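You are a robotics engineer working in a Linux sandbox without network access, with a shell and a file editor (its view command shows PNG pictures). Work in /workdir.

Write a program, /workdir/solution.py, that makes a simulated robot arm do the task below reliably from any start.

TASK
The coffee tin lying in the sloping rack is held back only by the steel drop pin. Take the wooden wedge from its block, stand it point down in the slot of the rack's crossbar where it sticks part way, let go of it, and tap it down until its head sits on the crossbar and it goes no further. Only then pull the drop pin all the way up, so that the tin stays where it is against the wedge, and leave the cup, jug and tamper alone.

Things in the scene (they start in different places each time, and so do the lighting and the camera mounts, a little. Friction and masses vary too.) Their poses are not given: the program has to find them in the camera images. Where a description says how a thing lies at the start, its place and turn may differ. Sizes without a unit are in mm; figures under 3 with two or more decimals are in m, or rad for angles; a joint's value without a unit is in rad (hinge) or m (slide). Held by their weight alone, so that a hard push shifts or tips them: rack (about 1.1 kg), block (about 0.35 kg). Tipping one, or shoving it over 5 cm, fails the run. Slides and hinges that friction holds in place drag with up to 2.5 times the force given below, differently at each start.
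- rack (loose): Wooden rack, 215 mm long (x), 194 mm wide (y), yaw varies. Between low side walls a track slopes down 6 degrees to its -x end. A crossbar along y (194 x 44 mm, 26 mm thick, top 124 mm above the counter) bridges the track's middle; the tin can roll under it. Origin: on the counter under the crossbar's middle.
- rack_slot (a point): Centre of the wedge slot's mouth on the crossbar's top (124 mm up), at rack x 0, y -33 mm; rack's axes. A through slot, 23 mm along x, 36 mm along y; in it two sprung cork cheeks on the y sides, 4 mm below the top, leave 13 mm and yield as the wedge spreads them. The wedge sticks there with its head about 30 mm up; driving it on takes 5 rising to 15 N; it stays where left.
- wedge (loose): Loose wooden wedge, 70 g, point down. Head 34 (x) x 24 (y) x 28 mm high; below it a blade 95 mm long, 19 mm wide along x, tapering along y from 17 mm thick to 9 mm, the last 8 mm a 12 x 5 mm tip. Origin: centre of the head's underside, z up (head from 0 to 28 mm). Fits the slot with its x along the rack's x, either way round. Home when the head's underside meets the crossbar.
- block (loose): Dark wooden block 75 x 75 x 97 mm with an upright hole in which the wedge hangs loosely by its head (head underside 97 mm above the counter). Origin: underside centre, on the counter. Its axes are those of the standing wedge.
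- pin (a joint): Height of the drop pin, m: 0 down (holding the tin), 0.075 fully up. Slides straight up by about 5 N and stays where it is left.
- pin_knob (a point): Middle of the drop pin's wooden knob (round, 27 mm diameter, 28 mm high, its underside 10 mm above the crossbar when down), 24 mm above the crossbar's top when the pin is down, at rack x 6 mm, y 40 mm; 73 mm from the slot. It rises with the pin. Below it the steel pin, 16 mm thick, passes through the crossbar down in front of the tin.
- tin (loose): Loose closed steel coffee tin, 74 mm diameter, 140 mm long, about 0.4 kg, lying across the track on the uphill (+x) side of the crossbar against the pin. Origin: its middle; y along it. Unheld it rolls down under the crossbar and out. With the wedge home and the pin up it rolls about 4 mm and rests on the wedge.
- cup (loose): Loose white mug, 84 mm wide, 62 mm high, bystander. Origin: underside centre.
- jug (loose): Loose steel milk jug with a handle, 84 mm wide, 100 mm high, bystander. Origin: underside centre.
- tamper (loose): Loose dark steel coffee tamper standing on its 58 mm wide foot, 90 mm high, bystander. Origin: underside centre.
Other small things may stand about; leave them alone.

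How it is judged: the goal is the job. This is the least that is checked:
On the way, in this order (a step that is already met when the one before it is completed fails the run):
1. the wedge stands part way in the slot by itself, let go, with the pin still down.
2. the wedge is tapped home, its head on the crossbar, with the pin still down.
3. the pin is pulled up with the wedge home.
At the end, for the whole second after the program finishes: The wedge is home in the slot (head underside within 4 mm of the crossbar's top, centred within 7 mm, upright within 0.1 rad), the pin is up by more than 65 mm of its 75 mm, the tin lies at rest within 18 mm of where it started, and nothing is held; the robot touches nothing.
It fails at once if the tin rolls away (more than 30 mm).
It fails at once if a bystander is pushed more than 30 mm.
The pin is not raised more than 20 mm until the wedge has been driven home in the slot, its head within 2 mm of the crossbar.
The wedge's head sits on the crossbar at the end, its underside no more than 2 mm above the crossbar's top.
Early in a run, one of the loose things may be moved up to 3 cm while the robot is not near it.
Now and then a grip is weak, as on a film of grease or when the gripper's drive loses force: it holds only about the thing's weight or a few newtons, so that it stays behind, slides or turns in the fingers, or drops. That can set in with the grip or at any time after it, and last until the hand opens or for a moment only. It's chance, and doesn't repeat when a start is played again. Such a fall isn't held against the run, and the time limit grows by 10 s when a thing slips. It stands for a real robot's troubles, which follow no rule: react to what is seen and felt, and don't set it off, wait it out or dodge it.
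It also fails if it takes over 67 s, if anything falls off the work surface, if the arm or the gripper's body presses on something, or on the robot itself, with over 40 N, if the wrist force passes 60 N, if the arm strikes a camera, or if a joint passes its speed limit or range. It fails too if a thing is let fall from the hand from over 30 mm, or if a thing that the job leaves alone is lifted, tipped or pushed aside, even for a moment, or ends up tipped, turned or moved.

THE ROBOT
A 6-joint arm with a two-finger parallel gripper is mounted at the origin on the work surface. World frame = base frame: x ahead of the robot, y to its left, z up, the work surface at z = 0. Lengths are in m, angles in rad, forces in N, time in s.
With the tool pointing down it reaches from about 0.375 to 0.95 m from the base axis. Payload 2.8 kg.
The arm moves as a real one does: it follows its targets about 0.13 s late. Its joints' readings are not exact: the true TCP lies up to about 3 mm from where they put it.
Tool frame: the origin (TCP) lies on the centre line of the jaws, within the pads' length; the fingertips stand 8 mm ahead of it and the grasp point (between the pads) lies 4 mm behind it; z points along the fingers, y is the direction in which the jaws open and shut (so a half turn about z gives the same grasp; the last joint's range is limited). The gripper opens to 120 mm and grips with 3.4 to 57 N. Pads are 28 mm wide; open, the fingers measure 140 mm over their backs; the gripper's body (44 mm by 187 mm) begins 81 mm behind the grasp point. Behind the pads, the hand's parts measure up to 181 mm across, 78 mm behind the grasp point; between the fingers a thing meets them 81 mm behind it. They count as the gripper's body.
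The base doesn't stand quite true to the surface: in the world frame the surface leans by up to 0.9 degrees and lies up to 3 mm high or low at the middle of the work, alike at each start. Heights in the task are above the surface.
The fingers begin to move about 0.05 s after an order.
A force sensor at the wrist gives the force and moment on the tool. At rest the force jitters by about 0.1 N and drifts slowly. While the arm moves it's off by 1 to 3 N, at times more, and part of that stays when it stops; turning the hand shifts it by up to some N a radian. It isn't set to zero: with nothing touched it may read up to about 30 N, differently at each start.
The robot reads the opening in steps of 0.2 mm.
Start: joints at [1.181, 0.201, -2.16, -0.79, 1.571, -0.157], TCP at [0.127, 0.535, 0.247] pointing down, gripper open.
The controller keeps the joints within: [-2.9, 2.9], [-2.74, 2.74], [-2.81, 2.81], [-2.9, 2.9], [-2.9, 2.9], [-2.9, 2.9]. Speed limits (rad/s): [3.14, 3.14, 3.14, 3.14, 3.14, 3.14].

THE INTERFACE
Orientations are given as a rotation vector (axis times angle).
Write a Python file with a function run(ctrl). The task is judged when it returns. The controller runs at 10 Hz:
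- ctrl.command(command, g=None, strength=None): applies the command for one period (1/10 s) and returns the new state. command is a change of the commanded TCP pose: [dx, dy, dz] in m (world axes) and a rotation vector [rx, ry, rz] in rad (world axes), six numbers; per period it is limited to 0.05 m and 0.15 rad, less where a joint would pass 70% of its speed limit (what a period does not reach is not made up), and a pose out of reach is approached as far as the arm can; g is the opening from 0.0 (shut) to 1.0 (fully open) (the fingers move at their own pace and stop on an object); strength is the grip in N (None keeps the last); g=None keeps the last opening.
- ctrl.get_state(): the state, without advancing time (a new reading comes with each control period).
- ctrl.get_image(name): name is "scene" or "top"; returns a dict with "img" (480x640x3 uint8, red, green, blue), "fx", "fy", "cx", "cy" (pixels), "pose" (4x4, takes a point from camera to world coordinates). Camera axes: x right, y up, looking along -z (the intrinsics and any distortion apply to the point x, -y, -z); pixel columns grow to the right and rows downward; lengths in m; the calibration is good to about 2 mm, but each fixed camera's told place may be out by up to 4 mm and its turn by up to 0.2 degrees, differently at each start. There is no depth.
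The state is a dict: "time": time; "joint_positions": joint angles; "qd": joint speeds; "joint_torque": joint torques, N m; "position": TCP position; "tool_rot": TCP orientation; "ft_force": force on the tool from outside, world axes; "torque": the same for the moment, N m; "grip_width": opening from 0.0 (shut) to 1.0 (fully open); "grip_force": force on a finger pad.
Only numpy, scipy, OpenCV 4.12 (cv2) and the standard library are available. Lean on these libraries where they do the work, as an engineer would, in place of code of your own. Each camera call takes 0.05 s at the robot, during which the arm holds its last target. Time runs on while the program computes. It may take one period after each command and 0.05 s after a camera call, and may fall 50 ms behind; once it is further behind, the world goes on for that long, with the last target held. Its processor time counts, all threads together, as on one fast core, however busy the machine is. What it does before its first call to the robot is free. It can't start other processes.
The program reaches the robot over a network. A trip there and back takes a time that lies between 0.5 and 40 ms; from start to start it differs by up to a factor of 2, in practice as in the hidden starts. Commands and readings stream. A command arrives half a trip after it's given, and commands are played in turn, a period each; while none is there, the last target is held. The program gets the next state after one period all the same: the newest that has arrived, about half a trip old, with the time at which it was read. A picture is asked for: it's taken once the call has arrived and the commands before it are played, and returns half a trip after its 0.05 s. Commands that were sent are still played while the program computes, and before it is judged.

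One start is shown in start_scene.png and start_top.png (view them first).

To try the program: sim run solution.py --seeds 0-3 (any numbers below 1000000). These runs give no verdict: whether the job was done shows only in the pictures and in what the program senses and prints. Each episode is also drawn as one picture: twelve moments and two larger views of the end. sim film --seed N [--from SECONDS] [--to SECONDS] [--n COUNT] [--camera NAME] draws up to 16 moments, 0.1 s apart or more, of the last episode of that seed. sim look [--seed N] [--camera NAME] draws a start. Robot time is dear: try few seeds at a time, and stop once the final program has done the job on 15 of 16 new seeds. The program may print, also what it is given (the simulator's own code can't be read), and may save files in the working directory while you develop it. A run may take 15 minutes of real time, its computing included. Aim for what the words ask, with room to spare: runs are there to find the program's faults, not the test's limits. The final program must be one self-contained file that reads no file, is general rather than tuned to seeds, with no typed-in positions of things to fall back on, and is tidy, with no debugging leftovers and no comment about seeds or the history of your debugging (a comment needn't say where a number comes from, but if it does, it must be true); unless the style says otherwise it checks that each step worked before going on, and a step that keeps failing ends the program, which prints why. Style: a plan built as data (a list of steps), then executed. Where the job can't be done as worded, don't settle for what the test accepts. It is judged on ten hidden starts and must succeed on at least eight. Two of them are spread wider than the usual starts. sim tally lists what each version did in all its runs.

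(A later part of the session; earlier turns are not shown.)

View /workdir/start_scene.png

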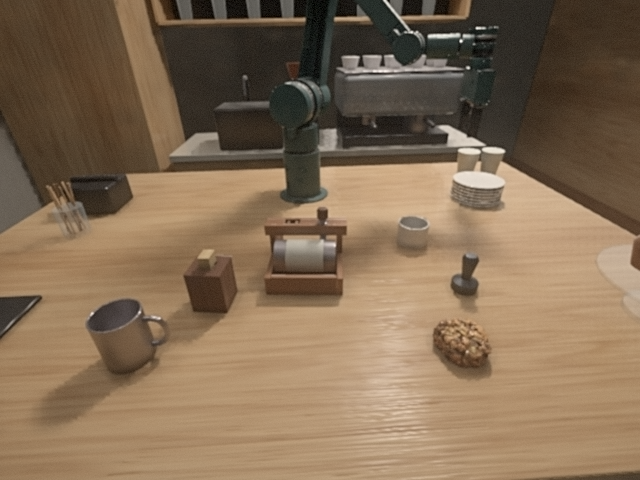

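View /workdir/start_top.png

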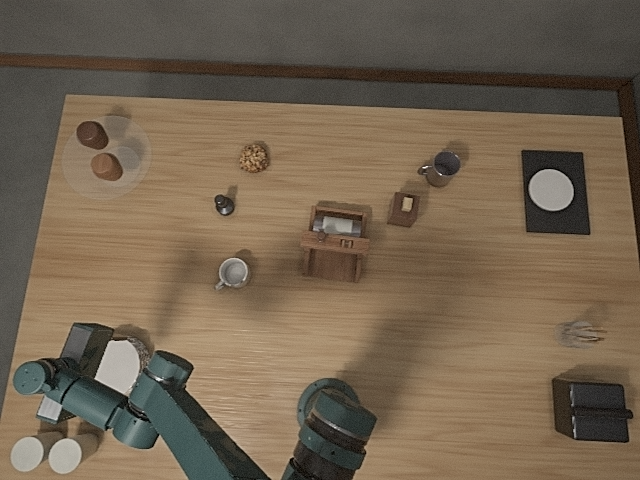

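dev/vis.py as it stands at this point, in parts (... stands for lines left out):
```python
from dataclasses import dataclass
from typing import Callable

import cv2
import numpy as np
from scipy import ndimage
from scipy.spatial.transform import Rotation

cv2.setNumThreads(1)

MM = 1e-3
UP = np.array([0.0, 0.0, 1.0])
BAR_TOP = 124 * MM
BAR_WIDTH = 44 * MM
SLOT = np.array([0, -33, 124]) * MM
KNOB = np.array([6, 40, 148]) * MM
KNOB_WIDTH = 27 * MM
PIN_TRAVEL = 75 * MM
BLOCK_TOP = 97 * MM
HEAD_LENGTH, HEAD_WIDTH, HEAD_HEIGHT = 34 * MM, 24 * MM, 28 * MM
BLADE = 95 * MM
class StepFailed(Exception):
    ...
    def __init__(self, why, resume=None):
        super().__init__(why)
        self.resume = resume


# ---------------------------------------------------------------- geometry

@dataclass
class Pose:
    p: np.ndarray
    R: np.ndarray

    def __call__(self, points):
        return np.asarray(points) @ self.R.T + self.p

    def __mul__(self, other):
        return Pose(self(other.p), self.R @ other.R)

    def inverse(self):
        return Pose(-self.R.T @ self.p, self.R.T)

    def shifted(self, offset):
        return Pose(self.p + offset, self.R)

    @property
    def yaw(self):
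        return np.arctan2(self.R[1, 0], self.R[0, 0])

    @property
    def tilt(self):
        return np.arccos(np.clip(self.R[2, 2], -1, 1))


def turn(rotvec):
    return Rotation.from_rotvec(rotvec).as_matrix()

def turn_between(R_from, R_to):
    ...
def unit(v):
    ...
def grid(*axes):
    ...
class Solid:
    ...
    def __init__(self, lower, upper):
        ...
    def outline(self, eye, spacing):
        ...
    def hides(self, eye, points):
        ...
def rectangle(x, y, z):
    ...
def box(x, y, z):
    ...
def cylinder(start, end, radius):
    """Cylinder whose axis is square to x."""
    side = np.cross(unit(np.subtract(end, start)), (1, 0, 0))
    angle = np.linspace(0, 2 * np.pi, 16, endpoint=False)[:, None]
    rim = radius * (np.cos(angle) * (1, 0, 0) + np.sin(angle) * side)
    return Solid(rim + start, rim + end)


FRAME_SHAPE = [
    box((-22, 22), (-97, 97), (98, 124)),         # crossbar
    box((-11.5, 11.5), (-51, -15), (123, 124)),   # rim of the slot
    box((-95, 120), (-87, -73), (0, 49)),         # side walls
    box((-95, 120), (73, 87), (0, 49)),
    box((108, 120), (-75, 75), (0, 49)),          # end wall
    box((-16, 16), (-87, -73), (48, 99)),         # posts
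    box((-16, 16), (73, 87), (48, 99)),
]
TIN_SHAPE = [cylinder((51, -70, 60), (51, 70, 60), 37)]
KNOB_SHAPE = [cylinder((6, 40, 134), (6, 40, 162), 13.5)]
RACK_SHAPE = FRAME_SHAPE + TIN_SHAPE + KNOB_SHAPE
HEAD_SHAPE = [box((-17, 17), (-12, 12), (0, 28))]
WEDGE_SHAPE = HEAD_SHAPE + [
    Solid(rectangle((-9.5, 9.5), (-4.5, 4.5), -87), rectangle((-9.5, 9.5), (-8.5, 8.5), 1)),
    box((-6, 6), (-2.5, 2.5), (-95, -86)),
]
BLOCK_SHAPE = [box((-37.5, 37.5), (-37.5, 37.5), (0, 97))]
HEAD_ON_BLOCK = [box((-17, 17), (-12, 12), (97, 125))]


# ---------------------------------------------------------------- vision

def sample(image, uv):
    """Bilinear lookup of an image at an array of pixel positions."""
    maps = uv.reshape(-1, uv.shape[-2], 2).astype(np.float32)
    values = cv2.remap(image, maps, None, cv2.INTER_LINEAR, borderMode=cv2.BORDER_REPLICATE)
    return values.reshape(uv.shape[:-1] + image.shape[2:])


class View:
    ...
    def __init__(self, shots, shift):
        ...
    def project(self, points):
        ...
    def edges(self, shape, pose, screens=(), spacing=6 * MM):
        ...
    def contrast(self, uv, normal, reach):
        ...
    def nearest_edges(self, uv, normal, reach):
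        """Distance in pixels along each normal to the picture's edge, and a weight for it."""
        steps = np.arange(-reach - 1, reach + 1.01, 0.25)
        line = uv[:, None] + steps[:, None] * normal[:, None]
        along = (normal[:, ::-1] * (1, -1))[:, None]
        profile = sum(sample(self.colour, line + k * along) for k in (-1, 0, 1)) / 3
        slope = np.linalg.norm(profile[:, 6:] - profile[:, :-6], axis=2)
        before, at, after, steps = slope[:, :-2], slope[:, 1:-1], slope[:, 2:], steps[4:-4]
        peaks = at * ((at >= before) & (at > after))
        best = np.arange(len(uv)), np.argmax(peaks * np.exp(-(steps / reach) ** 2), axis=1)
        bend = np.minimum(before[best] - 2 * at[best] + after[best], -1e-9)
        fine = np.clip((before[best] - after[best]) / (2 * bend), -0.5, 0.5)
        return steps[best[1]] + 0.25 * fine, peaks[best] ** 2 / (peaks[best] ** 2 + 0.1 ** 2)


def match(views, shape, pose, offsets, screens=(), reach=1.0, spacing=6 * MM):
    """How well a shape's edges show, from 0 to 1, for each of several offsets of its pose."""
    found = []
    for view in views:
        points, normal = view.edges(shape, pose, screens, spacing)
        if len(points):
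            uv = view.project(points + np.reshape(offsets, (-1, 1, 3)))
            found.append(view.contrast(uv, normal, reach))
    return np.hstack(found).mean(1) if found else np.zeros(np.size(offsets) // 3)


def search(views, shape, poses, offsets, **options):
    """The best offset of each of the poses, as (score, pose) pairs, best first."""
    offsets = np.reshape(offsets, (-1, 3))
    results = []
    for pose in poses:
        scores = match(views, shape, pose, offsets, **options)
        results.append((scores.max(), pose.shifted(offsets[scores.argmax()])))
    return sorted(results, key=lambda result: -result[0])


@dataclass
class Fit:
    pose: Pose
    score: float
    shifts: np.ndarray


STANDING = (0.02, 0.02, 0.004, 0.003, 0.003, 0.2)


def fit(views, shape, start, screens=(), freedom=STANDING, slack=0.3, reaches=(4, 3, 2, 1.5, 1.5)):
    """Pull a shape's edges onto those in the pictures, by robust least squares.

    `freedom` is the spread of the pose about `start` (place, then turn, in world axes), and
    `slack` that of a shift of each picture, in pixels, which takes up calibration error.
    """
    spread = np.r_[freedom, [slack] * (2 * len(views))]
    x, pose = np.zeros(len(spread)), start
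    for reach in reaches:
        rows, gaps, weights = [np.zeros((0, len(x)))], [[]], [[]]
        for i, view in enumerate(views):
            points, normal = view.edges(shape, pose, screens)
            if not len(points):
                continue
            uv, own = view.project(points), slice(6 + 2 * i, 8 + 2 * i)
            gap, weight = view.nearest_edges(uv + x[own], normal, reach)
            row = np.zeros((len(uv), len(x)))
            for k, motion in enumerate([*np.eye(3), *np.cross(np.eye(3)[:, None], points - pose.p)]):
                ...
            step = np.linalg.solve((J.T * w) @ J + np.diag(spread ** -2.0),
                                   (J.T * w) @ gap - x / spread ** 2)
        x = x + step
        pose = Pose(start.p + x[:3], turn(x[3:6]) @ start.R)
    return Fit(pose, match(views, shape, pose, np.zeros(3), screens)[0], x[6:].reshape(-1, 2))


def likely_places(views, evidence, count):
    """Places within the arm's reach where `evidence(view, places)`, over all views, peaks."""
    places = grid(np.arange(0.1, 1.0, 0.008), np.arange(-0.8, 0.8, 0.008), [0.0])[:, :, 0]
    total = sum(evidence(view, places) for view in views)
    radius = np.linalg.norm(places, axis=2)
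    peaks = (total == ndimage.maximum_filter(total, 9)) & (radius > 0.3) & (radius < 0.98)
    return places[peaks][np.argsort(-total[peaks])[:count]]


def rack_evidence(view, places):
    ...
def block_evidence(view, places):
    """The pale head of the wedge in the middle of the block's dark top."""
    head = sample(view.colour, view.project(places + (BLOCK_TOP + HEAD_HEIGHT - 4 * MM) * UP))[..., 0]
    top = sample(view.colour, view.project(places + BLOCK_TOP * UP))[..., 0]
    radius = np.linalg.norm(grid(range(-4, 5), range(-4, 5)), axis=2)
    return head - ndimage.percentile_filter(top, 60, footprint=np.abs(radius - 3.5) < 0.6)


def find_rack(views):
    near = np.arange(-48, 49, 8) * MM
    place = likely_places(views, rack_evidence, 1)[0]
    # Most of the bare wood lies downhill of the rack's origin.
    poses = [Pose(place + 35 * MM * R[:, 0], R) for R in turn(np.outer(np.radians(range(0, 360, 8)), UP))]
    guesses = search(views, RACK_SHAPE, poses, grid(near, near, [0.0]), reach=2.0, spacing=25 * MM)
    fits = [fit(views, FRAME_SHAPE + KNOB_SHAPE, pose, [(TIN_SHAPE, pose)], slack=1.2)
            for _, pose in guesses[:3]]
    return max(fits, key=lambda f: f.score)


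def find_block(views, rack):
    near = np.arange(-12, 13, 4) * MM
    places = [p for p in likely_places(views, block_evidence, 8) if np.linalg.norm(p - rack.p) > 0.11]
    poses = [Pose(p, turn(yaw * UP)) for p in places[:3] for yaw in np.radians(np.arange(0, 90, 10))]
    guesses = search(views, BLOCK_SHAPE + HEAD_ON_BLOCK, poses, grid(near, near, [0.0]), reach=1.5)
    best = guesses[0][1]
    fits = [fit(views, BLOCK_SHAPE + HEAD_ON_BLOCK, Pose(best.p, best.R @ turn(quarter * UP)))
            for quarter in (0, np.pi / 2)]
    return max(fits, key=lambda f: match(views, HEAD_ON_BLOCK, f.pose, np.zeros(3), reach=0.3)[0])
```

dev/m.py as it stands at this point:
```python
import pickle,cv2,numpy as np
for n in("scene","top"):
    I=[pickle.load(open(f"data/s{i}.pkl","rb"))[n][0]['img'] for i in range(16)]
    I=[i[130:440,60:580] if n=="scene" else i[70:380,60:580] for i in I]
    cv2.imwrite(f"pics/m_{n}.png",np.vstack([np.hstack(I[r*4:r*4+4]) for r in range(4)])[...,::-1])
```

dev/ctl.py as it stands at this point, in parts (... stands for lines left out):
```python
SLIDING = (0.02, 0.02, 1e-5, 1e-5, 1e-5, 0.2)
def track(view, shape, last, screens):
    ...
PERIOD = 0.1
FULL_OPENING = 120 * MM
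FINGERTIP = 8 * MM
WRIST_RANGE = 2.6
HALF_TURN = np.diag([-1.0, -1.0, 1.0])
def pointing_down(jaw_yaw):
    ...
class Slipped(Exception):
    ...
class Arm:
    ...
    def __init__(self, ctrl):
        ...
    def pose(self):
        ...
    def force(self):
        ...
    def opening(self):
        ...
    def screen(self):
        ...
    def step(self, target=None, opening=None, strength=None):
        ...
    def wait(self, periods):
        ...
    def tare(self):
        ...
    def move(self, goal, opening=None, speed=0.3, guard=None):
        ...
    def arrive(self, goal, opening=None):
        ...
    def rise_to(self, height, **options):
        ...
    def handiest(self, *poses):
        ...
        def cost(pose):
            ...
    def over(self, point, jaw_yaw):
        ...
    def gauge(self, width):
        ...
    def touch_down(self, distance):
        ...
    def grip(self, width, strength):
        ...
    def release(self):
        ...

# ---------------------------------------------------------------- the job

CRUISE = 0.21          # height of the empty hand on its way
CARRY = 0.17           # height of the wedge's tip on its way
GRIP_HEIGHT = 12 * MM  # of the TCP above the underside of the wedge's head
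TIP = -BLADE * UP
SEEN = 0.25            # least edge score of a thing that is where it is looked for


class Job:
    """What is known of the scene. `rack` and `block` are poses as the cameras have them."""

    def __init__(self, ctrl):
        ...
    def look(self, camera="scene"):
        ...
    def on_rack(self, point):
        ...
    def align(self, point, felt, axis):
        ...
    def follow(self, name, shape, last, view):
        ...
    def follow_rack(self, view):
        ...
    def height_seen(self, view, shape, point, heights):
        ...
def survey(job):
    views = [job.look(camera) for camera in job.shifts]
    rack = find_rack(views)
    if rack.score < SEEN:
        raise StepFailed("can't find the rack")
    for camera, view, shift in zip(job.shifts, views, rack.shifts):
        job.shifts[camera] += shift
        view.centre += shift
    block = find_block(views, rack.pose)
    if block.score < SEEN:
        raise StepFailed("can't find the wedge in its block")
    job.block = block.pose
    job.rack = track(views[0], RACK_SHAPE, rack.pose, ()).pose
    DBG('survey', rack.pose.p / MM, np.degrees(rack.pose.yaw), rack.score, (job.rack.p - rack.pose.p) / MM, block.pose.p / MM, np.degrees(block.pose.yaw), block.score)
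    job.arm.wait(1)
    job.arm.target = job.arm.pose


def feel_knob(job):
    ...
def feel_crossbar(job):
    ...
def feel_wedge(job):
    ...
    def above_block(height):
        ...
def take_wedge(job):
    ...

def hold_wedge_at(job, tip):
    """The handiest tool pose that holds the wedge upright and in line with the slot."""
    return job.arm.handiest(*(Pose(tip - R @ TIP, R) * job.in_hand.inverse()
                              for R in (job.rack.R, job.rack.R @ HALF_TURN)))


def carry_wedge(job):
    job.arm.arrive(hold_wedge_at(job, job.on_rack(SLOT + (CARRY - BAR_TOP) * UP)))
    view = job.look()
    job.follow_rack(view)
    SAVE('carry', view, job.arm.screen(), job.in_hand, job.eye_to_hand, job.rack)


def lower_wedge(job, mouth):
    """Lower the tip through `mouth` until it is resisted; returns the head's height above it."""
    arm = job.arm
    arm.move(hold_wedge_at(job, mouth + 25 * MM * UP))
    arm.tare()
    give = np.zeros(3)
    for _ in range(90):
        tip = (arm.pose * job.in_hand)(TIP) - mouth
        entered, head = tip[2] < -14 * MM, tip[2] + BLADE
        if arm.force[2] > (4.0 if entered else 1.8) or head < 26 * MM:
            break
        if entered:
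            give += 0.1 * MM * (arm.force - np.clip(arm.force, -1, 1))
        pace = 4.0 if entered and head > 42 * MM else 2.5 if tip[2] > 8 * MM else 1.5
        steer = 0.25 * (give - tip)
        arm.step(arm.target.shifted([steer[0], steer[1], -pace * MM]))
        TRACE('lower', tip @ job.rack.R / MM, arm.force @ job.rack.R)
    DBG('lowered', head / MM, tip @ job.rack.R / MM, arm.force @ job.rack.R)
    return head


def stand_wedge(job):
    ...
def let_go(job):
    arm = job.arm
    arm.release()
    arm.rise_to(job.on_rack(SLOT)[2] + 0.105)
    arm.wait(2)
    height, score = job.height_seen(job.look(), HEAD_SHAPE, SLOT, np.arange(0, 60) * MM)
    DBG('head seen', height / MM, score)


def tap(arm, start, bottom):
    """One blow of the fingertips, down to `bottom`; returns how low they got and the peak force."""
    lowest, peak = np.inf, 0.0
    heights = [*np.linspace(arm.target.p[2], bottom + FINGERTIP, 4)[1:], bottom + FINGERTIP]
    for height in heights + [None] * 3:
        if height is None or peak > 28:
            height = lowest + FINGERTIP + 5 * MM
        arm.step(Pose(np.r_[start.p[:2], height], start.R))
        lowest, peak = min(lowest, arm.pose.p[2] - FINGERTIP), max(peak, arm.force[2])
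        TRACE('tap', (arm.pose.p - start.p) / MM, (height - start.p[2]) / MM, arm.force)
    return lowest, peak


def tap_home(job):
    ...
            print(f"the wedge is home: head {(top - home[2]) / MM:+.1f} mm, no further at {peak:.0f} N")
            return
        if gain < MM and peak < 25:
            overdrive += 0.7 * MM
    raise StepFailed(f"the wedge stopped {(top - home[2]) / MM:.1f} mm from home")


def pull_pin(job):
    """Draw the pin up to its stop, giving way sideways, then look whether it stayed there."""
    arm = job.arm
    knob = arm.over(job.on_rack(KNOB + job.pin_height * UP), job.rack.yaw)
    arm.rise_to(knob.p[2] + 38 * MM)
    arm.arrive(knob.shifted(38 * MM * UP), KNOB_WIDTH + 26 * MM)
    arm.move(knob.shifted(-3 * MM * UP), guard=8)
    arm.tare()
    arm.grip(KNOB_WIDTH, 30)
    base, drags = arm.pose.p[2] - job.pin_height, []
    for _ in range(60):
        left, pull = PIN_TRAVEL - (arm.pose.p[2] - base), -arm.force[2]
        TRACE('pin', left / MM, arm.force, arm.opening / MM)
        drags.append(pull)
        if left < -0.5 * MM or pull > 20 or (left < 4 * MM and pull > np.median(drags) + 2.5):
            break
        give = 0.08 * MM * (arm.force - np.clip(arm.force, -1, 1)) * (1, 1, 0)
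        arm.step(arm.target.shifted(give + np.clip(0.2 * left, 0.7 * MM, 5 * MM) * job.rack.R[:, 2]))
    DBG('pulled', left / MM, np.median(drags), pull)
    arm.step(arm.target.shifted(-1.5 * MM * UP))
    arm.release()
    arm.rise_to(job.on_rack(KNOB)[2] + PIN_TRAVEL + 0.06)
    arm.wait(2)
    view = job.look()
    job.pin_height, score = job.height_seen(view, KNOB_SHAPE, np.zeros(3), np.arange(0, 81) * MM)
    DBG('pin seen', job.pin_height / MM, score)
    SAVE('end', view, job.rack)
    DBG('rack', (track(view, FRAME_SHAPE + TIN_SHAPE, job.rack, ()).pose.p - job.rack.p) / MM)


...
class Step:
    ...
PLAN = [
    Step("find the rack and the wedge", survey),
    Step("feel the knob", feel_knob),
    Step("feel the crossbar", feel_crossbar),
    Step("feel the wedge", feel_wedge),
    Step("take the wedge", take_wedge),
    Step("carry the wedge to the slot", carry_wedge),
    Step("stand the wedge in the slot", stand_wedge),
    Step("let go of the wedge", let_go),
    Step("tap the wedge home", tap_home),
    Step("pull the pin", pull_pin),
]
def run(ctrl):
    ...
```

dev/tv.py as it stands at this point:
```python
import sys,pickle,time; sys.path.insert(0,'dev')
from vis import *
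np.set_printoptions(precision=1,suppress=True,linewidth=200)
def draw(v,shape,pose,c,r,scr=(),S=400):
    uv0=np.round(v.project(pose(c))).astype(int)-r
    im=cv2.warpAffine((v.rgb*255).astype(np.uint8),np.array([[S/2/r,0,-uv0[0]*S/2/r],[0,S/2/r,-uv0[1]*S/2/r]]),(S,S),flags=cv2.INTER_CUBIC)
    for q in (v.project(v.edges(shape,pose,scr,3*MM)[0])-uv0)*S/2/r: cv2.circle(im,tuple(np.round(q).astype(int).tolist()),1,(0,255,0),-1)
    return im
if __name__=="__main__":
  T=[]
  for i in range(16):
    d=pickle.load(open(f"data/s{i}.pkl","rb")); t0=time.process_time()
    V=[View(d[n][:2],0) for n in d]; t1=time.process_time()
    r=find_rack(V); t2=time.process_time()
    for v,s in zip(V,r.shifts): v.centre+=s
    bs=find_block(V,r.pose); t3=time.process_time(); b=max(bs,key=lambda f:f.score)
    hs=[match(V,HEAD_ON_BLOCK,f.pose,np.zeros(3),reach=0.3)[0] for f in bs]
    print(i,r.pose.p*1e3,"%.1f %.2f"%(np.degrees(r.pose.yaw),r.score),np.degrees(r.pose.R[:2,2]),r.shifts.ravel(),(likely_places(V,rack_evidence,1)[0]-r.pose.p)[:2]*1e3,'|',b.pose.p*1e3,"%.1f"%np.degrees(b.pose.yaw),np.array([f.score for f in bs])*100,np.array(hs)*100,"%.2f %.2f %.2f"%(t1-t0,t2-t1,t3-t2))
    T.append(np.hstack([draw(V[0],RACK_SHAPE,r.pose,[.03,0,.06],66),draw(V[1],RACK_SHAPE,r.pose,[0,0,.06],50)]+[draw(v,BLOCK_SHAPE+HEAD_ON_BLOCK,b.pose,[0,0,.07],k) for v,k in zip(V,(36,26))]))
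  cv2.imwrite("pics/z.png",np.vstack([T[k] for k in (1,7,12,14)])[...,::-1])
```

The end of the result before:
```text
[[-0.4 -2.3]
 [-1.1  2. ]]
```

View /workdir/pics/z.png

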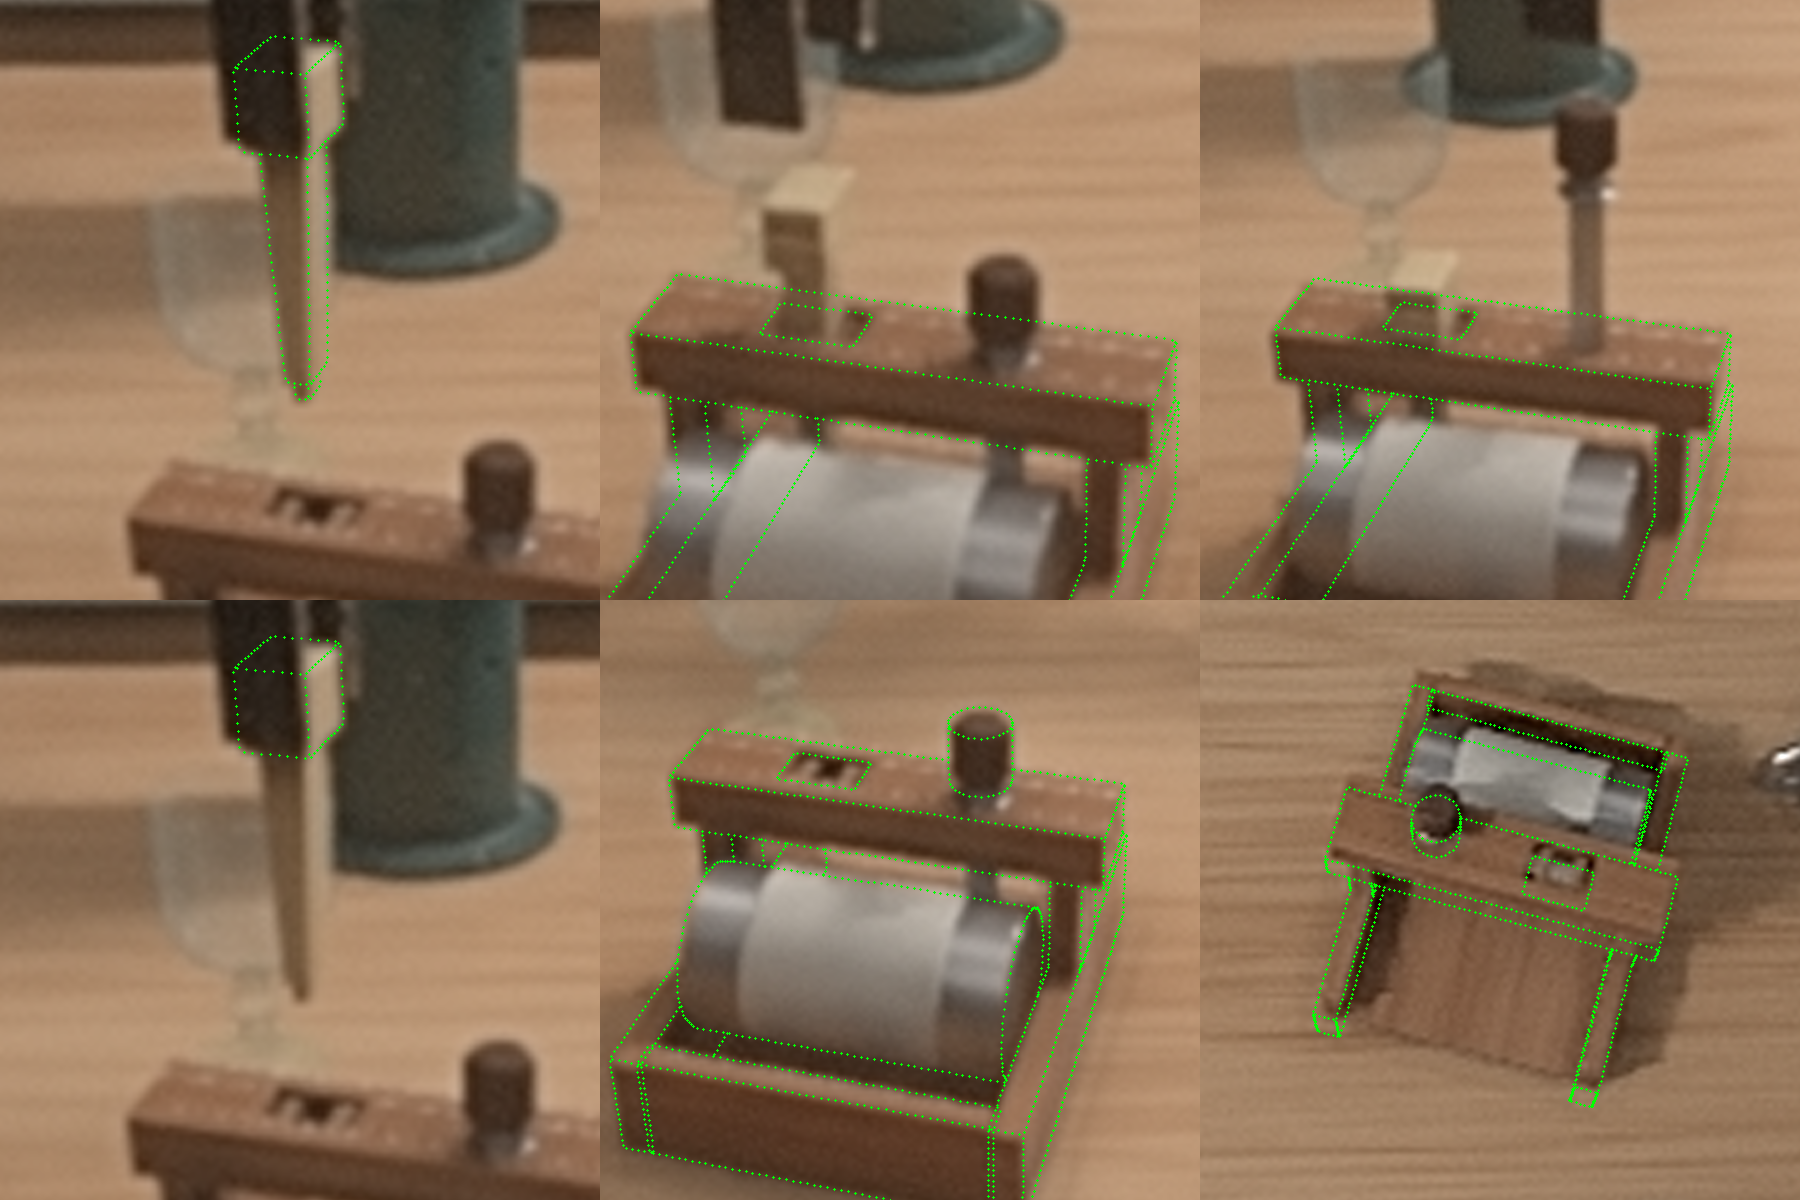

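```bash
cd /workdir; python3 - <<'E'
s=open('dev/vis.py').read()
a=s.index('@dataclass\nclass Fit'); b=s.index('def likely_places')
s=s[:a]+'''def fit(views, shape, start, freedom, screens=(), reaches=(2, 2, 1.5, 1.5)):
    """Pull a shape's edges onto those in the pictures, by robust least squares.

    `freedom` is the spread of the pose about `start`: place, then turn, in the shape's own axes.
    """
    spread, x, pose = np.array(freedom) + 1e-6, np.zeros(6), start
    for reach in reaches:
        rows = [np.zeros((0, 8))]
        for view in views:
            points, normal = view.edges(shape, pose, screens)
            if len(points):
                uv = view.project(points)
                motions = [*start.R.T, *np.cross(start.R.T[:, None], points - pose.p)]
                rates = [np.sum((view.project(points + MM * m) - uv) * normal, 1) / MM for m in motions]
                rows.append(np.column_stack([*rates, *view.nearest_edges(uv, normal, reach)]))
        rows = np.vstack(rows)
        J, gap, weight, step = rows[:, :6], rows[:, 6], rows[:, 7], np.zeros(6)
        for _ in range(4):
            w = weight / (1 + ((gap - J @ step) / (0.3 * reach)) ** 2) / EDGE_NOISE ** 2
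            step = np.linalg.solve((J.T * w) @ J + np.diag(spread ** -2), (J.T * w) @ gap - x / spread ** 2)
        x = x + step
        pose = start * Pose(x[:3], turn(x[3:]))
    return Sighting(pose, match(views, shape, pose, np.zeros(3), screens)[0])


def track(view, shape, last, screens=()):
    """Where a thing stands now that may have been slid a little over the counter."""
    far, near = np.arange(-36, 37, 4) * MM, np.arange(-9, 10, 1.5) * MM
    guess = search([view], shape, swivelled(last, range(-20, 21, 5)), grid(far, far, [0]),
                   screens=screens, reach=1.2, spacing=15 * MM).pose
    guess = search([view], shape, swivelled(guess, range(-4, 5, 2)), grid(near, near, [0]),
                   screens=screens).pose
    stayed, moved = (fit([view], shape, pose, SLIDING, screens) for pose in (last, guess))
    return moved if moved.score > 1.03 * stayed.score else stayed


'''+s[b:]
a=s.index('def search'); b=s.index('def fit(')
s=s[:a]+'''@dataclass
class Sighting:
    pose: Pose
    score: float


def best(sightings):
    return max(sightings, key=lambda sighting: sighting.score)


def swivelled(pose, degrees):
    return [Pose(pose.p, turn(angle * UP) @ pose.R) for angle in np.radians(degrees)]


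def search(views, shape, poses, offsets, **options):
    """The best match among all the poses, each tried at all the offsets."""
    offsets = np.reshape(offsets, (-1, 3))
    scores = np.array([match(views, shape, pose, offsets, **options) for pose in poses])
    i, j = np.unravel_index(scores.argmax(), scores.shape)
    return Sighting(poses[i].shifted(offsets[j]), scores[i, j])


'''+s[b:]
s=s.replace("screens=(), reach=1.0, spacing","screens=(), reach=0.7, spacing")
s=s.replace("best = np.arange(len(uv))","pick = np.arange(len(uv))").replace("[best]","[pick]").replace("best[1]]","pick[1]]")
s=s.replace('''def sample(image''','''EDGE_NOISE = 0.7  # pixels
SLIDING = (0.02, 0.02, 0, 0, 0, 0.2)
STANDING = (0.02, 0.02, 0.003, 0, 0, 0.2)


def sample(image''')
s=s[:s.index('def find_rack')]+'''def find_rack(views):
    """The rack, and for each camera the shift in pixels that makes its picture agree with it."""
    near = np.arange(-48, 49, 8) * MM
    place = Pose(likely_places(views, rack_evidence, 1)[0], np.eye(3))
    # Most of the bare wood lies downhill of the rack's origin.
    poses = [pose.shifted(35 * MM * pose.R[:, 0]) for pose in swivelled(place, range(0, 360, 8))]
    guess = search(views, RACK_SHAPE, poses, grid(near, near, [0]), reach=2.0, spacing=25 * MM).pose
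    apart = [track(view, RACK_SHAPE, guess) for view in views]

    def shifts(origin):
        return np.array([view.project(own.pose(BAR_TOP * UP)) - view.project(origin + BAR_TOP * UP)
                         for view, own in zip(views, apart)])

    origin = optimize.least_squares(lambda p: np.r_[shifts(p).ravel(), p[2] / (3 * MM)], guess.p).x
    R = Rotation.from_matrix([own.pose.R for own in apart]).mean().as_matrix()
    return Sighting(Pose(origin, R), np.mean([own.score for own in apart])), shifts(origin)


def find_block(views, rack):
    shape, near = BLOCK_SHAPE + HEAD_ON_BLOCK, np.arange(-12, 13, 3) * MM
    places = [p for p in likely_places(views, block_evidence, 8) if np.linalg.norm(p - rack.p) > 0.11]
    poses = [pose for p in places[:3]
             for pose in swivelled(Pose(p + rack.p * UP, np.eye(3)), range(0, 180, 10))]
    guess = search(views, shape, poses, grid(near, near, [0]), reach=1.5).pose
    # The block is square: only the head tells the quarter turns apart.
    quarters = [fit(views, shape, pose, STANDING, reaches=(3, 2, 2, 1.5)) for pose in swivelled(guess, (0, 90))]
    return max(quarters, key=lambda s: match(views, HEAD_ON_BLOCK, s.pose, np.zeros(3), reach=0.3)[0])
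'''
s=s.replace("from scipy import ndimage","from scipy import ndimage, optimize")
open('dev/vis.py','w').write(s)
E
cat > dev/dims.py <<'E'
import sys,pickle,time; sys.path.insert(0,'dev')
import vis
from vis import *
np.set_printoptions(precision=1,suppress=True,linewidth=200)
def shape(x0,x1,yo,yi,h,he,xe,px,tz,ty):
    return FRAME_SHAPE[:2]+[box((x0,x1),(-yo,-yi),(0,h)),box((x0,x1),(yi,yo),(0,h)),box((xe,x1),(-yi-2,yi+2),(0,he)),box((-px,px),(-yo,-yi),(h-1,99)),box((-px,px),(yi,yo),(h-1,99)),cylinder((ty,-70,tz),(ty,70,tz),37)]+KNOB_SHAPE
D=[]
for i in range(16):
    d=pickle.load(open(f"data/s{i}.pkl","rb")); V=[View(d[n],0) for n in d]; r,sh=find_rack(V)
    D+=[[v,track(v,RACK_SHAPE,r.pose).pose] for v in V]
x=np.array([-95,120,87,73,49,49,108,16,60,51.])
for it in range(3):
    for k in range(len(x)):
        c=np.arange(-4,5)*1.; sc=[]
        for e in c:
            y=x.copy();y[k]+=e;S=shape(*y); sc.append(np.mean([match([v],S,p,np.zeros(3),reach=.5)[0] for v,p in D]))
        x[k]+=c[np.argmax(sc)]
    print(x,max(sc)); S=shape(*x)
    for e in D: e[1]=track(e[0],S,e[1]).pose
E
OMP_NUM_THREADS=1 python3 dev/dims.py
```

```text
[-92. 121.  86.  73.  46.  48. 109.  20.  60.  50.] 0.337236
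[-92. 121.  86.  73.  46.  48. 109.  21.  60.  51.] 0.34150028
[-92. 121.  86.  73.  46.  48. 109.  21.  60.  51.] 0.34164816
```

```bash
cd /workdir; python3 - <<'E'
s=open('dev/vis.py').read()
s=s.replace("(-95, 120), (-87, -73), (0, 49)","(-93, 121), (-86, -73), (0, 47)").replace("(-95, 120), (73, 87), (0, 49)","(-93, 121), (73, 86), (0, 47)").replace("(108, 120), (-75, 75), (0, 49)","(109, 121), (-75, 75), (0, 47)").replace("(-16, 16), (-87, -73), (48, 99)","(-20, 20), (-86, -73), (46, 99)").replace("(-16, 16), (73, 87), (48, 99)","(-20, 20), (73, 86), (46, 99)")
open('dev/vis.py','w').write(s)
s=open('dev/ctl.py').read()
s="\n\n"+s[s.index('# ------'):]
def rep(a,b,new):
    global s
    i=s.index(a); j=s.index(b,i); s=s[:i]+new+s[j:]
s=s.replace("rack = find_rack(views)","rack, shifts = find_rack(views)").replace("views, rack.shifts","views, shifts").replace("rack.pose, ()).pose","rack.pose).pose")
s=s.replace("job.block = block.pose\n","job.block = track(views[0], BLOCK_SHAPE + HEAD_ON_BLOCK, block.pose).pose\n    DBG('blockdiff', (job.block.p - block.pose.p) / MM)\n")
rep('def carry_wedge','def lower_wedge','''def sight_wedge_in_hand(job, view):
    """Look whether the wedge has slid or turned between the pads, and take that in."""
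    tool, screens = job.arm.pose.shifted(-job.eye_to_hand), [job.arm.screen()]
    believed = tool * job.in_hand
    freedom = (0, 4 * MM, 4 * MM, 0.1, 0, 0)
    poses = [tool * Pose(np.zeros(3), turn([0, angle, 0])) * job.in_hand
             for angle in np.radians(range(-48, 49, 2))]
    slides = grid([0], np.arange(-4, 5, 2), np.arange(-18, 7, 2)) @ believed.R.T * MM
    guess = search([view], WEDGE_SHAPE, poses, slides, screens=screens, spacing=4 * MM).pose
    stayed, moved = (fit([view], WEDGE_SHAPE, pose, freedom, screens) for pose in (believed, guess))
    seen = moved if moved.score > 1.25 * stayed.score else stayed
    error = believed.inverse()(seen.pose(TIP)) - TIP
    DBG('in hand', stayed.score, (believed.inverse()(stayed.pose(TIP)) - TIP) / MM, moved.score, (believed.inverse()(moved.pose(TIP)) - TIP) / MM)


def carry_wedge(job):
    job.arm.arrive(hold_wedge_at(job, job.on_rack(SLOT + (CARRY - BAR_TOP) * UP)))
    job.arm.wait(1)
    view = job.look()
    job.arm.wait(1)
    job.follow_rack(view)
    sight_wedge_in_hand(job, view)
    SAVE('carry', view, job.arm.screen(), job.in_hand, job.eye_to_hand, job.rack)


''')
rep('def tap(arm','def pull_pin','''def tap(arm, aim, top, depth):
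    """One blow of the fingertips on a thing at height `top`, aimed `depth` below it.

    Returns how low they got and the peak force. The arm gives upward and outward under load,
    so the blow is aimed inward to land square.
    """
    inward = -unit(aim.p * (1, 1, 0))
    contact = aim.shifted((top + FINGERTIP - aim.p[2]) * UP)
    lowest, peak = np.inf, 0.0
    for share in (0.3, 0.7, 1, 1):
        arm.step(contact.shifted(share * depth * (0.4 * inward - UP)))
        lowest, peak = min(lowest, arm.pose.p[2] - FINGERTIP), max(peak, arm.force[2])
        TRACE('tap', (arm.pose.p - aim.p) / MM, arm.force)
        if peak > FIRM_TAP + 4:
            break
    for _ in range(3):
        arm.step(contact.shifted((lowest - top + 4 * MM) * UP))
        lowest, peak = min(lowest, arm.pose.p[2] - FINGERTIP), max(peak, arm.force[2])
        TRACE('tap', (arm.pose.p - aim.p) / MM, arm.force)
    return lowest, peak


def tap_home(job):
    """Tap the head with the shut fingers until it is on the crossbar and a firm tap gains nothing."""
    arm = job.arm
    aim = arm.over(job.on_rack(SLOT + HEAD_HEIGHT * UP), job.rack.yaw)
    home, top, depth = aim.p[2], job.wedge.p[2] + HEAD_HEIGHT, 6 * MM
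    arm.step(opening=0, strength=40)
    arm.move(aim.shifted((top - home + FINGERTIP + 6 * MM) * UP), speed=0.06, guard=12)
    arm.tare()
    for _ in range(14):
        lowest, peak = tap(arm, aim, top, depth + np.clip(top - home, 0, 6 * MM))
        gain, top = top - lowest, lowest
        DBG('tap', (top - home) / MM, peak, depth / MM)
        if gain < 0.3 * MM and peak > FIRM_TAP and abs(top - home) < 1.2 * MM:
            print(f"the wedge is home: head at {(top - home) / MM:+.1f} mm, no further at {peak:.0f} N")
            return
        if top < home - 5 * MM:
            raise StepFailed("the wedge is not under the fingers")
        if gain < 2 * MM and peak < FIRM_TAP + 6:
            depth = min(depth + 1.2 * MM, 14 * MM)
    raise StepFailed(f"the wedge stopped {(top - home) / MM:.1f} mm from home")


''')
s=s.replace("SEEN = 0.25 ","FIRM_TAP = 20.0        # N, well above what it takes to drive the wedge\nSEEN = 0.18 ")
s=s.replace("    height, score = job.height_seen(job.look(), HEAD","    view = job.look()\n    SAVE('letgo', view, job.rack)\n    height, score = job.height_seen(view, HEAD")
open('dev/ctl.py','w').write(s)
s=open('dev/tv.py').read()
s=s[:s.index('if __name__')]+'''if __name__=="__main__":
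  for i in range(16):
    d=pickle.load(open(f"data/s{i}.pkl","rb"))
    for sl in (slice(0,2),slice(2,3)):
        t0=time.process_time();V=[View(d[n][sl],0) for n in d]
        r,sh=find_rack(V)
        for v,s in zip(V,sh): v.centre+=s
        b=find_block(V,r.pose); t1=time.process_time()
        print(i,r.pose.p*1e3,"%.1f %.2f"%(np.degrees(r.pose.yaw),r.score),sh.ravel(),'|',b.pose.p*1e3,"%.1f %.2f"%(np.degrees(b.pose.yaw),b.score),(track(V[0],BLOCK_SHAPE+HEAD_ON_BLOCK,b.pose).pose.p-b.pose.p)*1e3,"%.2f"%(t1-t0))
'''
open('dev/tv.py','w').write(s)
E
OMP_NUM_THREADS=1 python3 dev/tv.py
(cat dev/vis.py dev/ctl.py dev/dbg.py; echo VERBOSE=1) > dev/exp.py; sim run dev/exp.py --seeds 1-8 > dev/log1.txt; grep -v -E '^    (tap \[|lower \[|pin -?[0-9]|==)' dev/log1.txt
```

```text
0 [572.8  -2.5   3. ] -16.7 0.41 [-0.3 -0.7 -0.4 -0.5] | [ 497.5 -335.7    3.7] 20.1 0.55 [-0.5  0.1 -0. ] 0.62
0 [572.8  -2.5   3.1] -16.7 0.41 [-0.3 -0.7 -0.4 -0.5] | [ 497.5 -335.7    3.6] 20.1 0.54 [-0.5  0.1 -0. ] 0.63
1 [579.5 194.3  -2.9] 15.3 0.45 [-0.9  0.8 -1.3  0.2] | [ 603.  -242.8   -4.3] 1.1 0.47 [ 0.5 -1.  -0. ] 0.64
1 [579.5 194.3  -2.9] 15.3 0.45 [-1.   0.8 -1.3  0.2] | [ 602.9 -242.8   -4.3] 1.3 0.48 [ 0.6 -0.9 -0. ] 0.64
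2 [616.5  81.9   0.9] -14.1 0.50 [ 0.1 -0.2  0.1 -0.2] | [ 388.9 -184.7    1.1] 18.2 0.53 [-0.5  1.  -0. ] 0.65
2 [616.4  81.9   1. ] -14.0 0.50 [ 0.1 -0.2  0.1 -0.2] | [ 388.9 -184.7    1.1] 18.0 0.53 [-0.6  1.3 -0. ] 0.64
3 [550.3 141.7  -0.6] 2.6 0.46 [0.3 0.1 0.4 0.2] | [ 518.  -260.    -0.3] 155.3 0.46 [-0.2 -0.4 -0. ] 0.65
3 [550.3 141.7  -0.6] 2.6 0.47 [0.3 0.1 0.4 0.2] | [ 518.1 -260.1   -0.5] 155.3 0.46 [-0.3 -0.3 -0. ] 0.66
4 [586.2   3.2  -0. ] -14.4 0.42 [ 0.3 -0.   0.4  0. ] | [ 398.7 -209.1    1. ] 26.3 0.48 [-1.2 -1.4 -0. ] 0.65
4 [586.3   3.1   0. ] -14.5 0.42 [ 0.3 -0.   0.4  0. ] | [ 398.7 -209.     1. ] 26.3 0.48 [-1.2 -1.6 -0. ] 0.67
5 [566.3  36.2  -0.6] -7.8 0.46 [-0.   0.1  0.   0.1] | [ 503.3 -425.4    0.4] 2.3 0.58 [-0.8 -2.7 -0. ] 0.65
5 [566.3  36.2  -0.6] -7.8 0.46 [-0.   0.1 -0.   0.1] | [ 503.3 -425.3    0.3] 2.6 0.58 [-0.9 -3.  -0. ] 0.64
6 [543.2  60.9  -0.8] -4.2 0.44 [0.3 0.2 0.3 0.2] | [ 440.5 -255.1    0.1] 168.7 0.48 [-0.3 -0.7 -0. ] 0.63
6 [543.2  60.9  -0.8] -4.2 0.44 [0.2 0.2 0.3 0.2] | [ 440.5 -255.1    0.2] 168.8 0.48 [-0.1 -0.7 -0. ] 0.62
7 [446.   44.5   0.4] -9.5 0.43 [ 0.5 -0.1  0.5  0. ] | [ 535.4 -222.5    0.5] 156.9 0.44 [-0.9 -0.9 -0. ] 0.65
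7 [446.   44.5   0.4] -9.6 0.44 [ 0.5 -0.1  0.5  0. ] | [ 535.6 -222.4    0.4] 157.0 0.44 [-1.3 -0.9 -0. ] 0.62
8 [439.1  96.4  -1.5] 9.7 0.38 [0.4 0.4 0.4 0.2] | [ 422.1 -386.5   -0.1] 143.5 0.59 [-0.3 -0.4 -0. ] 0.61
8 [439.1  96.4  -1.5] 9.7 0.38 [0.4 0.4 0.4 0.2] | [ 422.1 -386.6   -0.1] 143.6 0.59 [-0.3 -0.4 -0. ] 0.64
9 [586.7 115.6   1.6] 9.5 0.44 [-0.2 -0.4 -0.3 -0.3] | [ 446.8 -335.7    0.2] -2.4 0.54 [ 0.4  0.8 -0. ] 0.66
9 [586.7 115.6   1.5] 9.5 0.44 [-0.2 -0.3 -0.3 -0.3] | [ 446.9 -335.8    0.3] -2.4 0.54 [ 0.7  0.9 -0. ] 0.67
10 [537.    8.3  -0.5] -12.2 0.37 [0.6 0.1 0.8 0.1] | [ 474.7 -172.7   -2. ] 29.9 0.49 [-0.7 -0.8 -0. ] 0.67
10 [537.    8.3  -0.5] -12.2 0.38 [0.6 0.1 0.8 0.1] | [ 474.8 -172.8   -1.9] 29.8 0.49 [-0.8 -0.7 -0. ] 0.69
11 [605.4  52.6  -1.4] -16.1 0.45 [-0.1  0.3 -0.1  0.2] | [ 453.  -259.3   -0.1] 146.3 0.53 [-0.7 -0.7 -0. ] 0.66
11 [605.4  52.6  -1.4] -16.1 0.45 [-0.1  0.3 -0.1  0.2] | [ 453.  -259.3   -0.1] 146.4 0.53 [-0.5 -0.7 -0. ] 0.64
12 [591.1  10.3  -1.4] -11.0 0.49 [0.  0.3 0.1 0.2] | [ 530.3 -280.8   -2.5] 130.6 0.52 [-0.1  0.3 -0. ] 0.64
12 [591.2  10.3  -1.4] -11.0 0.49 [0.1 0.3 0.1 0.2] | [ 530.2 -280.8   -2.5] 130.7 0.53 [-0.1  0.2 -0. ] 0.65
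13 [601.4   5.9   1.5] -8.0 0.46 [-0.2 -0.3 -0.3 -0.2] | [ 464.5 -154.9   -0.8] -3.6 0.47 [-0.6  1.3 -0. ] 0.65
13 [601.4   5.9   1.5] -8.0 0.45 [-0.2 -0.3 -0.3 -0.2] | [ 464.5 -154.9   -0.9] -3.7 0.48 [-0.5  1.2 -0. ] 0.67
14 [644.9 157.5  -1.3] 12.5 0.39 [-0.6  0.3 -0.8  0. ] | [ 623.1 -196.2   -0.9] 45.4 0.45 [ 0.6  1.6 -0. ] 0.65
14 [645.  157.4  -1.3] 12.5 0.39 [-0.6  0.3 -0.8  0. ] | [ 623.1 -196.2   -1. ] 45.4 0.44 [ 0.8  1.6 -0. ] 0.67
15 [509.6  74.8  -0.8] -15.5 0.44 [-0.5  0.2 -0.6  0. ] | [ 426.9 -217.2   -3.1] -1.1 0.52 [-2.7 -0.1 -0. ] 0.68
15 [509.6  74.9  -0.8] -15.5 0.44 [-0.5  0.2 -0.6  0. ] | [ 426.8 -217.2   -2.7] -0.8 0.53 [-4.4 -0.3 -0. ] 0.67
seed 1: ran (44.06 s, 1.21 s of it while the program computed)
  peaks (forces smoothed over 0.04 s; joint_speed as a share of its limit): {'wrist_N': 23.39, 'joint_speed': 0.63}
  printed:
    blockdiff [ 0.6 -0.9 -0. ]
    survey [579.5 194.3  -2.9] 15.25 0.45 [ 2.8 -1.1 -0. ] [ 602.9 -242.8   -4.2] 1.04 0.47
    rack [ 0.  0. -0.] 0.09 0.49
    eye_to_hand [0.3 0.9 1.1]
    block [ 0.3  0.1 -0. ] 0.04 0.38
    wedge y 1.00
    in hand [ 0.7  0.  13.6]
    rack [ 0.6  0.  -0. ] 0.11 0.49
    in hand 0.49 [-0.   0.9  2.5] 0.54 [ 0.  -0.7  6.1]
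    lowered 25.38 [  0.1   0.6 -69.6] [-2.  -0.5  5.3]
    head seen 28.00 0.38
    tap 16.39 6.05 6.00
    tap 10.30 7.19 6.00
    tap 5.86 7.31 6.00
    tap 2.56 8.27 6.00
    tap 1.09 8.53 6.00
    tap 0.09 8.88 7.20
    tap -0.17 17.03 8.40
    tap -0.20 21.27 9.60
    the wedge is home: head at -0.2 mm, no further at 21 N
    pulled -0.36 6.25 10.03
    pin seen 69.00 0.53
    rack [-1.5  0.1 -0. ]
    done after 42.5 s
    TAG 1.18130
seed 2: ran (43.43 s, 1.1 s of it while the program computed)
  peaks (forces smoothed over 0.04 s; joint_speed as a share of its limit): {'wrist_N': 23.23, 'joint_speed': 0.47}
  printed:
    blockdiff [-0.7  1.  -0. ]
    survey [616.5  82.    0.9] -14.04 0.50 [-0.6  0.3 -0. ] [ 388.9 -184.7    1. ] 18.05 0.53
    rack [-0.1 -0.1 -0. ] 0.04 0.48
    eye_to_hand [-3.5  1.4 -1.9]
    block [-0.1 -0.2 -0. ] 0.38 0.52
    wedge y 0.55
    in hand [ 0.2  0.  13.5]
    rack [ 1.1  0.  -0. ] 0.28 0.48
    in hand 0.48 [-0.  -2.2 -0. ] 0.54 [-0.  -1.4 10.8]
    lowered 27.19 [  1.1  -0.5 -67.8] [-1.6 -0.3  5. ]
    head seen 23.00 0.32
    tap 17.84 5.99 6.00
    tap 11.67 6.84 6.00
    tap 7.41 7.96 6.00
    tap 4.00 9.12 6.00
    tap 2.13 9.01 6.00
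    tap 0.58 8.23 7.20
    tap -0.12 12.34 8.40
    tap -0.21 21.90 9.60
    the wedge is home: head at -0.2 mm, no further at 22 N
    pulled -0.57 8.00 11.46
    pin seen 67.00 0.53
    rack [-1.2  0.  -0. ]
    done after 41.9 s
    TAG 1.19946
seed 3: ran (43.28 s, 1.13 s of it while the program computed)
  peaks (forces smoothed over 0.04 s; joint_speed as a share of its limit): {'wrist_N': 23.37, 'joint_speed': 0.47}
  printed:
    blockdiff [-0.2 -0.3 -0. ]
    survey [550.3 141.7  -0.6] 2.64 0.47 [ 0.5 -0.2 -0. ] [ 518.1 -260.1   -0.3] 155.32 0.46
    rack [-0.1  0.2 -0. ] -0.10 0.37
    eye_to_hand [-1.8  3.4 -0.4]
    block [-0.1  0.  -0. ] -0.09 0.34
    wedge y -0.71
    in hand [ 0.9  0.  13.5]
    rack [ 0.2  0.2 -0. ] -0.10 0.38
    in hand 0.32 [0.  1.  3.2] 0.32 [0.  1.6 4.6]
    lowered 27.19 [  1.   -0.1 -67.8] [-1.3  1.1  4.9]
    head seen 8.00 0.27
    tap 17.66 5.85 6.00
    tap 11.25 6.73 6.00
    tap 5.36 7.41 6.00
    tap 2.24 9.38 6.00
    tap 0.78 7.85 6.00
    tap -0.12 10.99 7.20
    tap -0.29 22.16 8.40
    the wedge is home: head at -0.3 mm, no further at 22 N
    pulled -0.52 7.06 11.25
    pin seen 68.00 0.46
    rack [-1.8 -1.1 -0. ]
    done after 41.8 s
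    TAG 1.19804
seed 4: ran (42.83 s, 1.16 s of it while the program computed)
  peaks (forces smoothed over 0.04 s; joint_speed as a share of its limit): {'wrist_N': 21.72, 'joint_speed': 0.5}
  printed:
    blockdiff [-1.3 -1.6 -0. ]
    survey [586.3   3.2   0. ] -14.49 0.42 [-0. -0.  0.] [ 398.6 -209.     1. ] 26.26 0.48
    rack [ 0. -0.  0.] -0.02 0.42
    eye_to_hand [ 3.9  3.2 -0.2]
    block [ 0.1  0.  -0. ] 0.15 0.44
    wedge y 0.62
    in hand [ 0.   0.  13.6]
    rack [-0.5  0.   0. ] -0.08 0.42
    in hand 0.49 [-0.   1.2  3.9] 0.49 [0.  1.2 4.9]
    lowered 28.78 [  1.2  -0.3 -66.2] [-0.9  0.7  4.8]
    head seen 29.00 0.35
    tap 19.31 6.08 6.00
    tap 13.10 7.22 6.00
    tap 8.23 7.29 6.00
    tap 4.84 9.22 6.00
    tap 2.33 9.50 6.00
    tap 0.78 8.85 6.00
    tap -0.08 9.69 7.20
    tap -0.22 20.37 8.40
    the wedge is home: head at -0.2 mm, no further at 20 N
    pulled -0.36 5.84 9.85
    pin seen 76.00 0.53
    rack [-3.5  0.2  0. ]
    done after 41.3 s
    TAG 1.19581
seed 5: ran (43.93 s, 1.07 s of it while the program computed)
  peaks (forces smoothed over 0.04 s; joint_speed as a share of its limit): {'wrist_N': 25.09, 'joint_speed': 0.44}
  printed:
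    blockdiff [-0.8 -2.6 -0. ]
    survey [566.2  36.2  -0.6] -7.79 0.46 [ 0.5 -0.2  0. ] [ 503.3 -425.5    0.4] 2.51 0.58
    rack [0.1 0.2 0. ] -0.19 0.50
    eye_to_hand [0.9 2.4 0.2]
    block [-1.1 -0.5 -0. ] -0.36 0.54
    wedge y 1.28
    in hand [ 0.1  0.  13.5]
    rack [ 0.5 -0.4  0. ] 0.04 0.50
    in hand 0.66 [-0.  -1.6  4.1] 0.68 [-0.  -1.4  7.8]
    lowered 27.18 [  1.   -0.5 -67.8] [-1.3 -1.   5. ]
    head seen 10.00 0.28
    tap 16.98 5.60 6.00
    tap 10.96 6.82 6.00
    tap 6.65 8.37 6.00
    tap 2.82 8.94 6.00
    tap 1.23 8.25 6.00
    tap 0.16 11.96 7.20
    tap -0.16 20.85 8.40
    tap -0.16 23.80 9.60
    the wedge is home: head at -0.2 mm, no further at 24 N
    pulled -0.29 4.91 8.10
    pin seen 69.00 0.54
    rack [-1.5 -0.7  0. ]
    done after 42.4 s
    TAG 1.18488
seed 6: ran (42.73 s, 1.06 s of it while the program computed)
  peaks (forces smoothed over 0.04 s; joint_speed as a share of its limit): {'wrist_N': 22.3, 'joint_speed': 0.59}
  printed:
    blockdiff [ 0.1 -0.7 -0. ]
    survey [543.3  60.9  -0.8] -4.26 0.44 [ 0.7 -0.1 -0. ] [ 440.5 -255.1    0.2] 168.50 0.48
    rack [ 0.1  0.1 -0. ] -0.07 0.50
    eye_to_hand [1.1 2.4 0.3]
    block [-0.4 -0.6 -0. ] -1.88 0.50
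    the block has moved 1 mm
    wedge y -1.09
    in hand [ 0.8  0.  13.4]
    rack [ 0.1 -0.5 -0. ] 0.12 0.50
    in hand 0.52 [0.  0.7 3.2] 0.51 [-0.   0.5  3.4]
    lowered 28.40 [  0.7  -0.5 -66.6] [-1.  -2.8  4.4]
    head seen 10.00 0.32
    tap 18.05 4.71 6.00
    tap 11.50 6.17 6.00
    tap 6.83 8.17 6.00
    tap 2.63 8.62 6.00
    tap 1.05 8.56 6.00
    tap -0.01 11.09 7.20
    tap -0.19 21.84 8.40
    the wedge is home: head at -0.2 mm, no further at 22 N
    pulled -0.37 6.61 9.48
    pin seen 67.00 0.51
    rack [-1.9 -0.6 -0. ]
    done after 41.2 s
    TAG 1.18073
seed 7: ran (42.6 s, 1.07 s of it while the program computed)
  peaks (forces smoothed over 0.04 s; joint_speed as a share of its limit): {'wrist_N': 32.87, 'joint_speed': 0.48}
  printed:
    blockdiff [-1.1 -0.9 -0. ]
    survey [445.9  44.5   0.4] -9.52 0.44 [-0.5  0.1  0. ] [ 535.6 -222.6    0.3] 156.99 0.44
    rack [-0.1 -0.   0. ] -0.02 0.36
    eye_to_hand [ 2.3  1.8 -0.2]
    block [-0.7  0.4 -0. ] 1.60 0.37
    wedge y -0.90
    in hand [ 1.   0.  13.4]
    rack [ 0.5 -0.1  0. ] 0.06 0.37
    in hand 0.61 [-0. -2.  1.] 0.58 [ 0.  -1.4  0.9]
    lowered 28.59 [  1.1  -0.3 -66.4] [-0.8 -0.1  5.4]
    head seen 29.00 0.51
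    tap 18.62 5.41 6.00
    tap 12.03 7.51 6.00
    tap 6.80 9.64 6.00
    tap 2.17 10.27 6.00
    tap 0.35 9.06 6.00
    tap -0.23 25.11 7.20
    tap -0.25 29.62 8.40
    the wedge is home: head at -0.2 mm, no further at 30 N
    pulled -0.56 4.68 7.98
    pin seen 70.00 0.40
    rack [-2.4 -0.9  0. ]
    done after 41.1 s
    TAG 1.17415
seed 8: ran (42.29 s, 1.07 s of it while the program computed)
  peaks (forces smoothed over 0.04 s; joint_speed as a share of its limit): {'wrist_N': 26.32, 'joint_speed': 0.48}
  printed:
    blockdiff [-0.3 -0.2 -0. ]
    survey [439.1  96.5  -1.5] 9.69 0.38 [ 2.  -0.7 -0. ] [ 422.1 -386.7   -0.2] 143.66 0.59
    rack [-0. -0. -0.] 0.06 0.36
    eye_to_hand [-3.1  3.3  1.3]
    block [-0.4 -0.2 -0. ] -0.22 0.50
    wedge y -0.90
    in hand [ 1.   0.  13.7]
    rack [ 0.4 -0.3 -0. ] 0.17 0.35
    in hand 0.43 [-0.  -0.2 -3.5] 0.53 [ 0.  -2.3  7.9]
    lowered 27.12 [  1.   -0.6 -67.9] [-1.3 -0.2  5.1]
    head seen 27.00 0.35
    tap 17.30 5.72 6.00
    tap 10.98 7.48 6.00
    tap 5.91 9.50 6.00
    tap 1.55 10.06 6.00
    tap 0.19 10.76 6.00
    tap -0.22 26.08 7.20
    tap -0.20 24.99 7.20
    the wedge is home: head at -0.2 mm, no further at 25 N
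    pulled -0.50 8.34 9.23
    pin seen 75.00 0.48
    rack [-1.8  0.8 -0. ]
    done after 40.8 s
    TAG 1.21152
seed 1 drawn, picture: /workdir/pics/film_26_1.png
seed 2 drawn, picture: /workdir/pics/film_26_2.png
seed 3 drawn, picture: /workdir/pics/film_26_3.png
seed 4 drawn, picture: /workdir/pics/film_26_4.png
seed 5 drawn, picture: /workdir/pics/film_26_5.png
seed 6 drawn, picture: /workdir/pics/film_26_6.png
seed 7 drawn, picture: /workdir/pics/film_26_7.png
seed 8 drawn, picture: /workdir/pics/film_26_8.png
8 run
```

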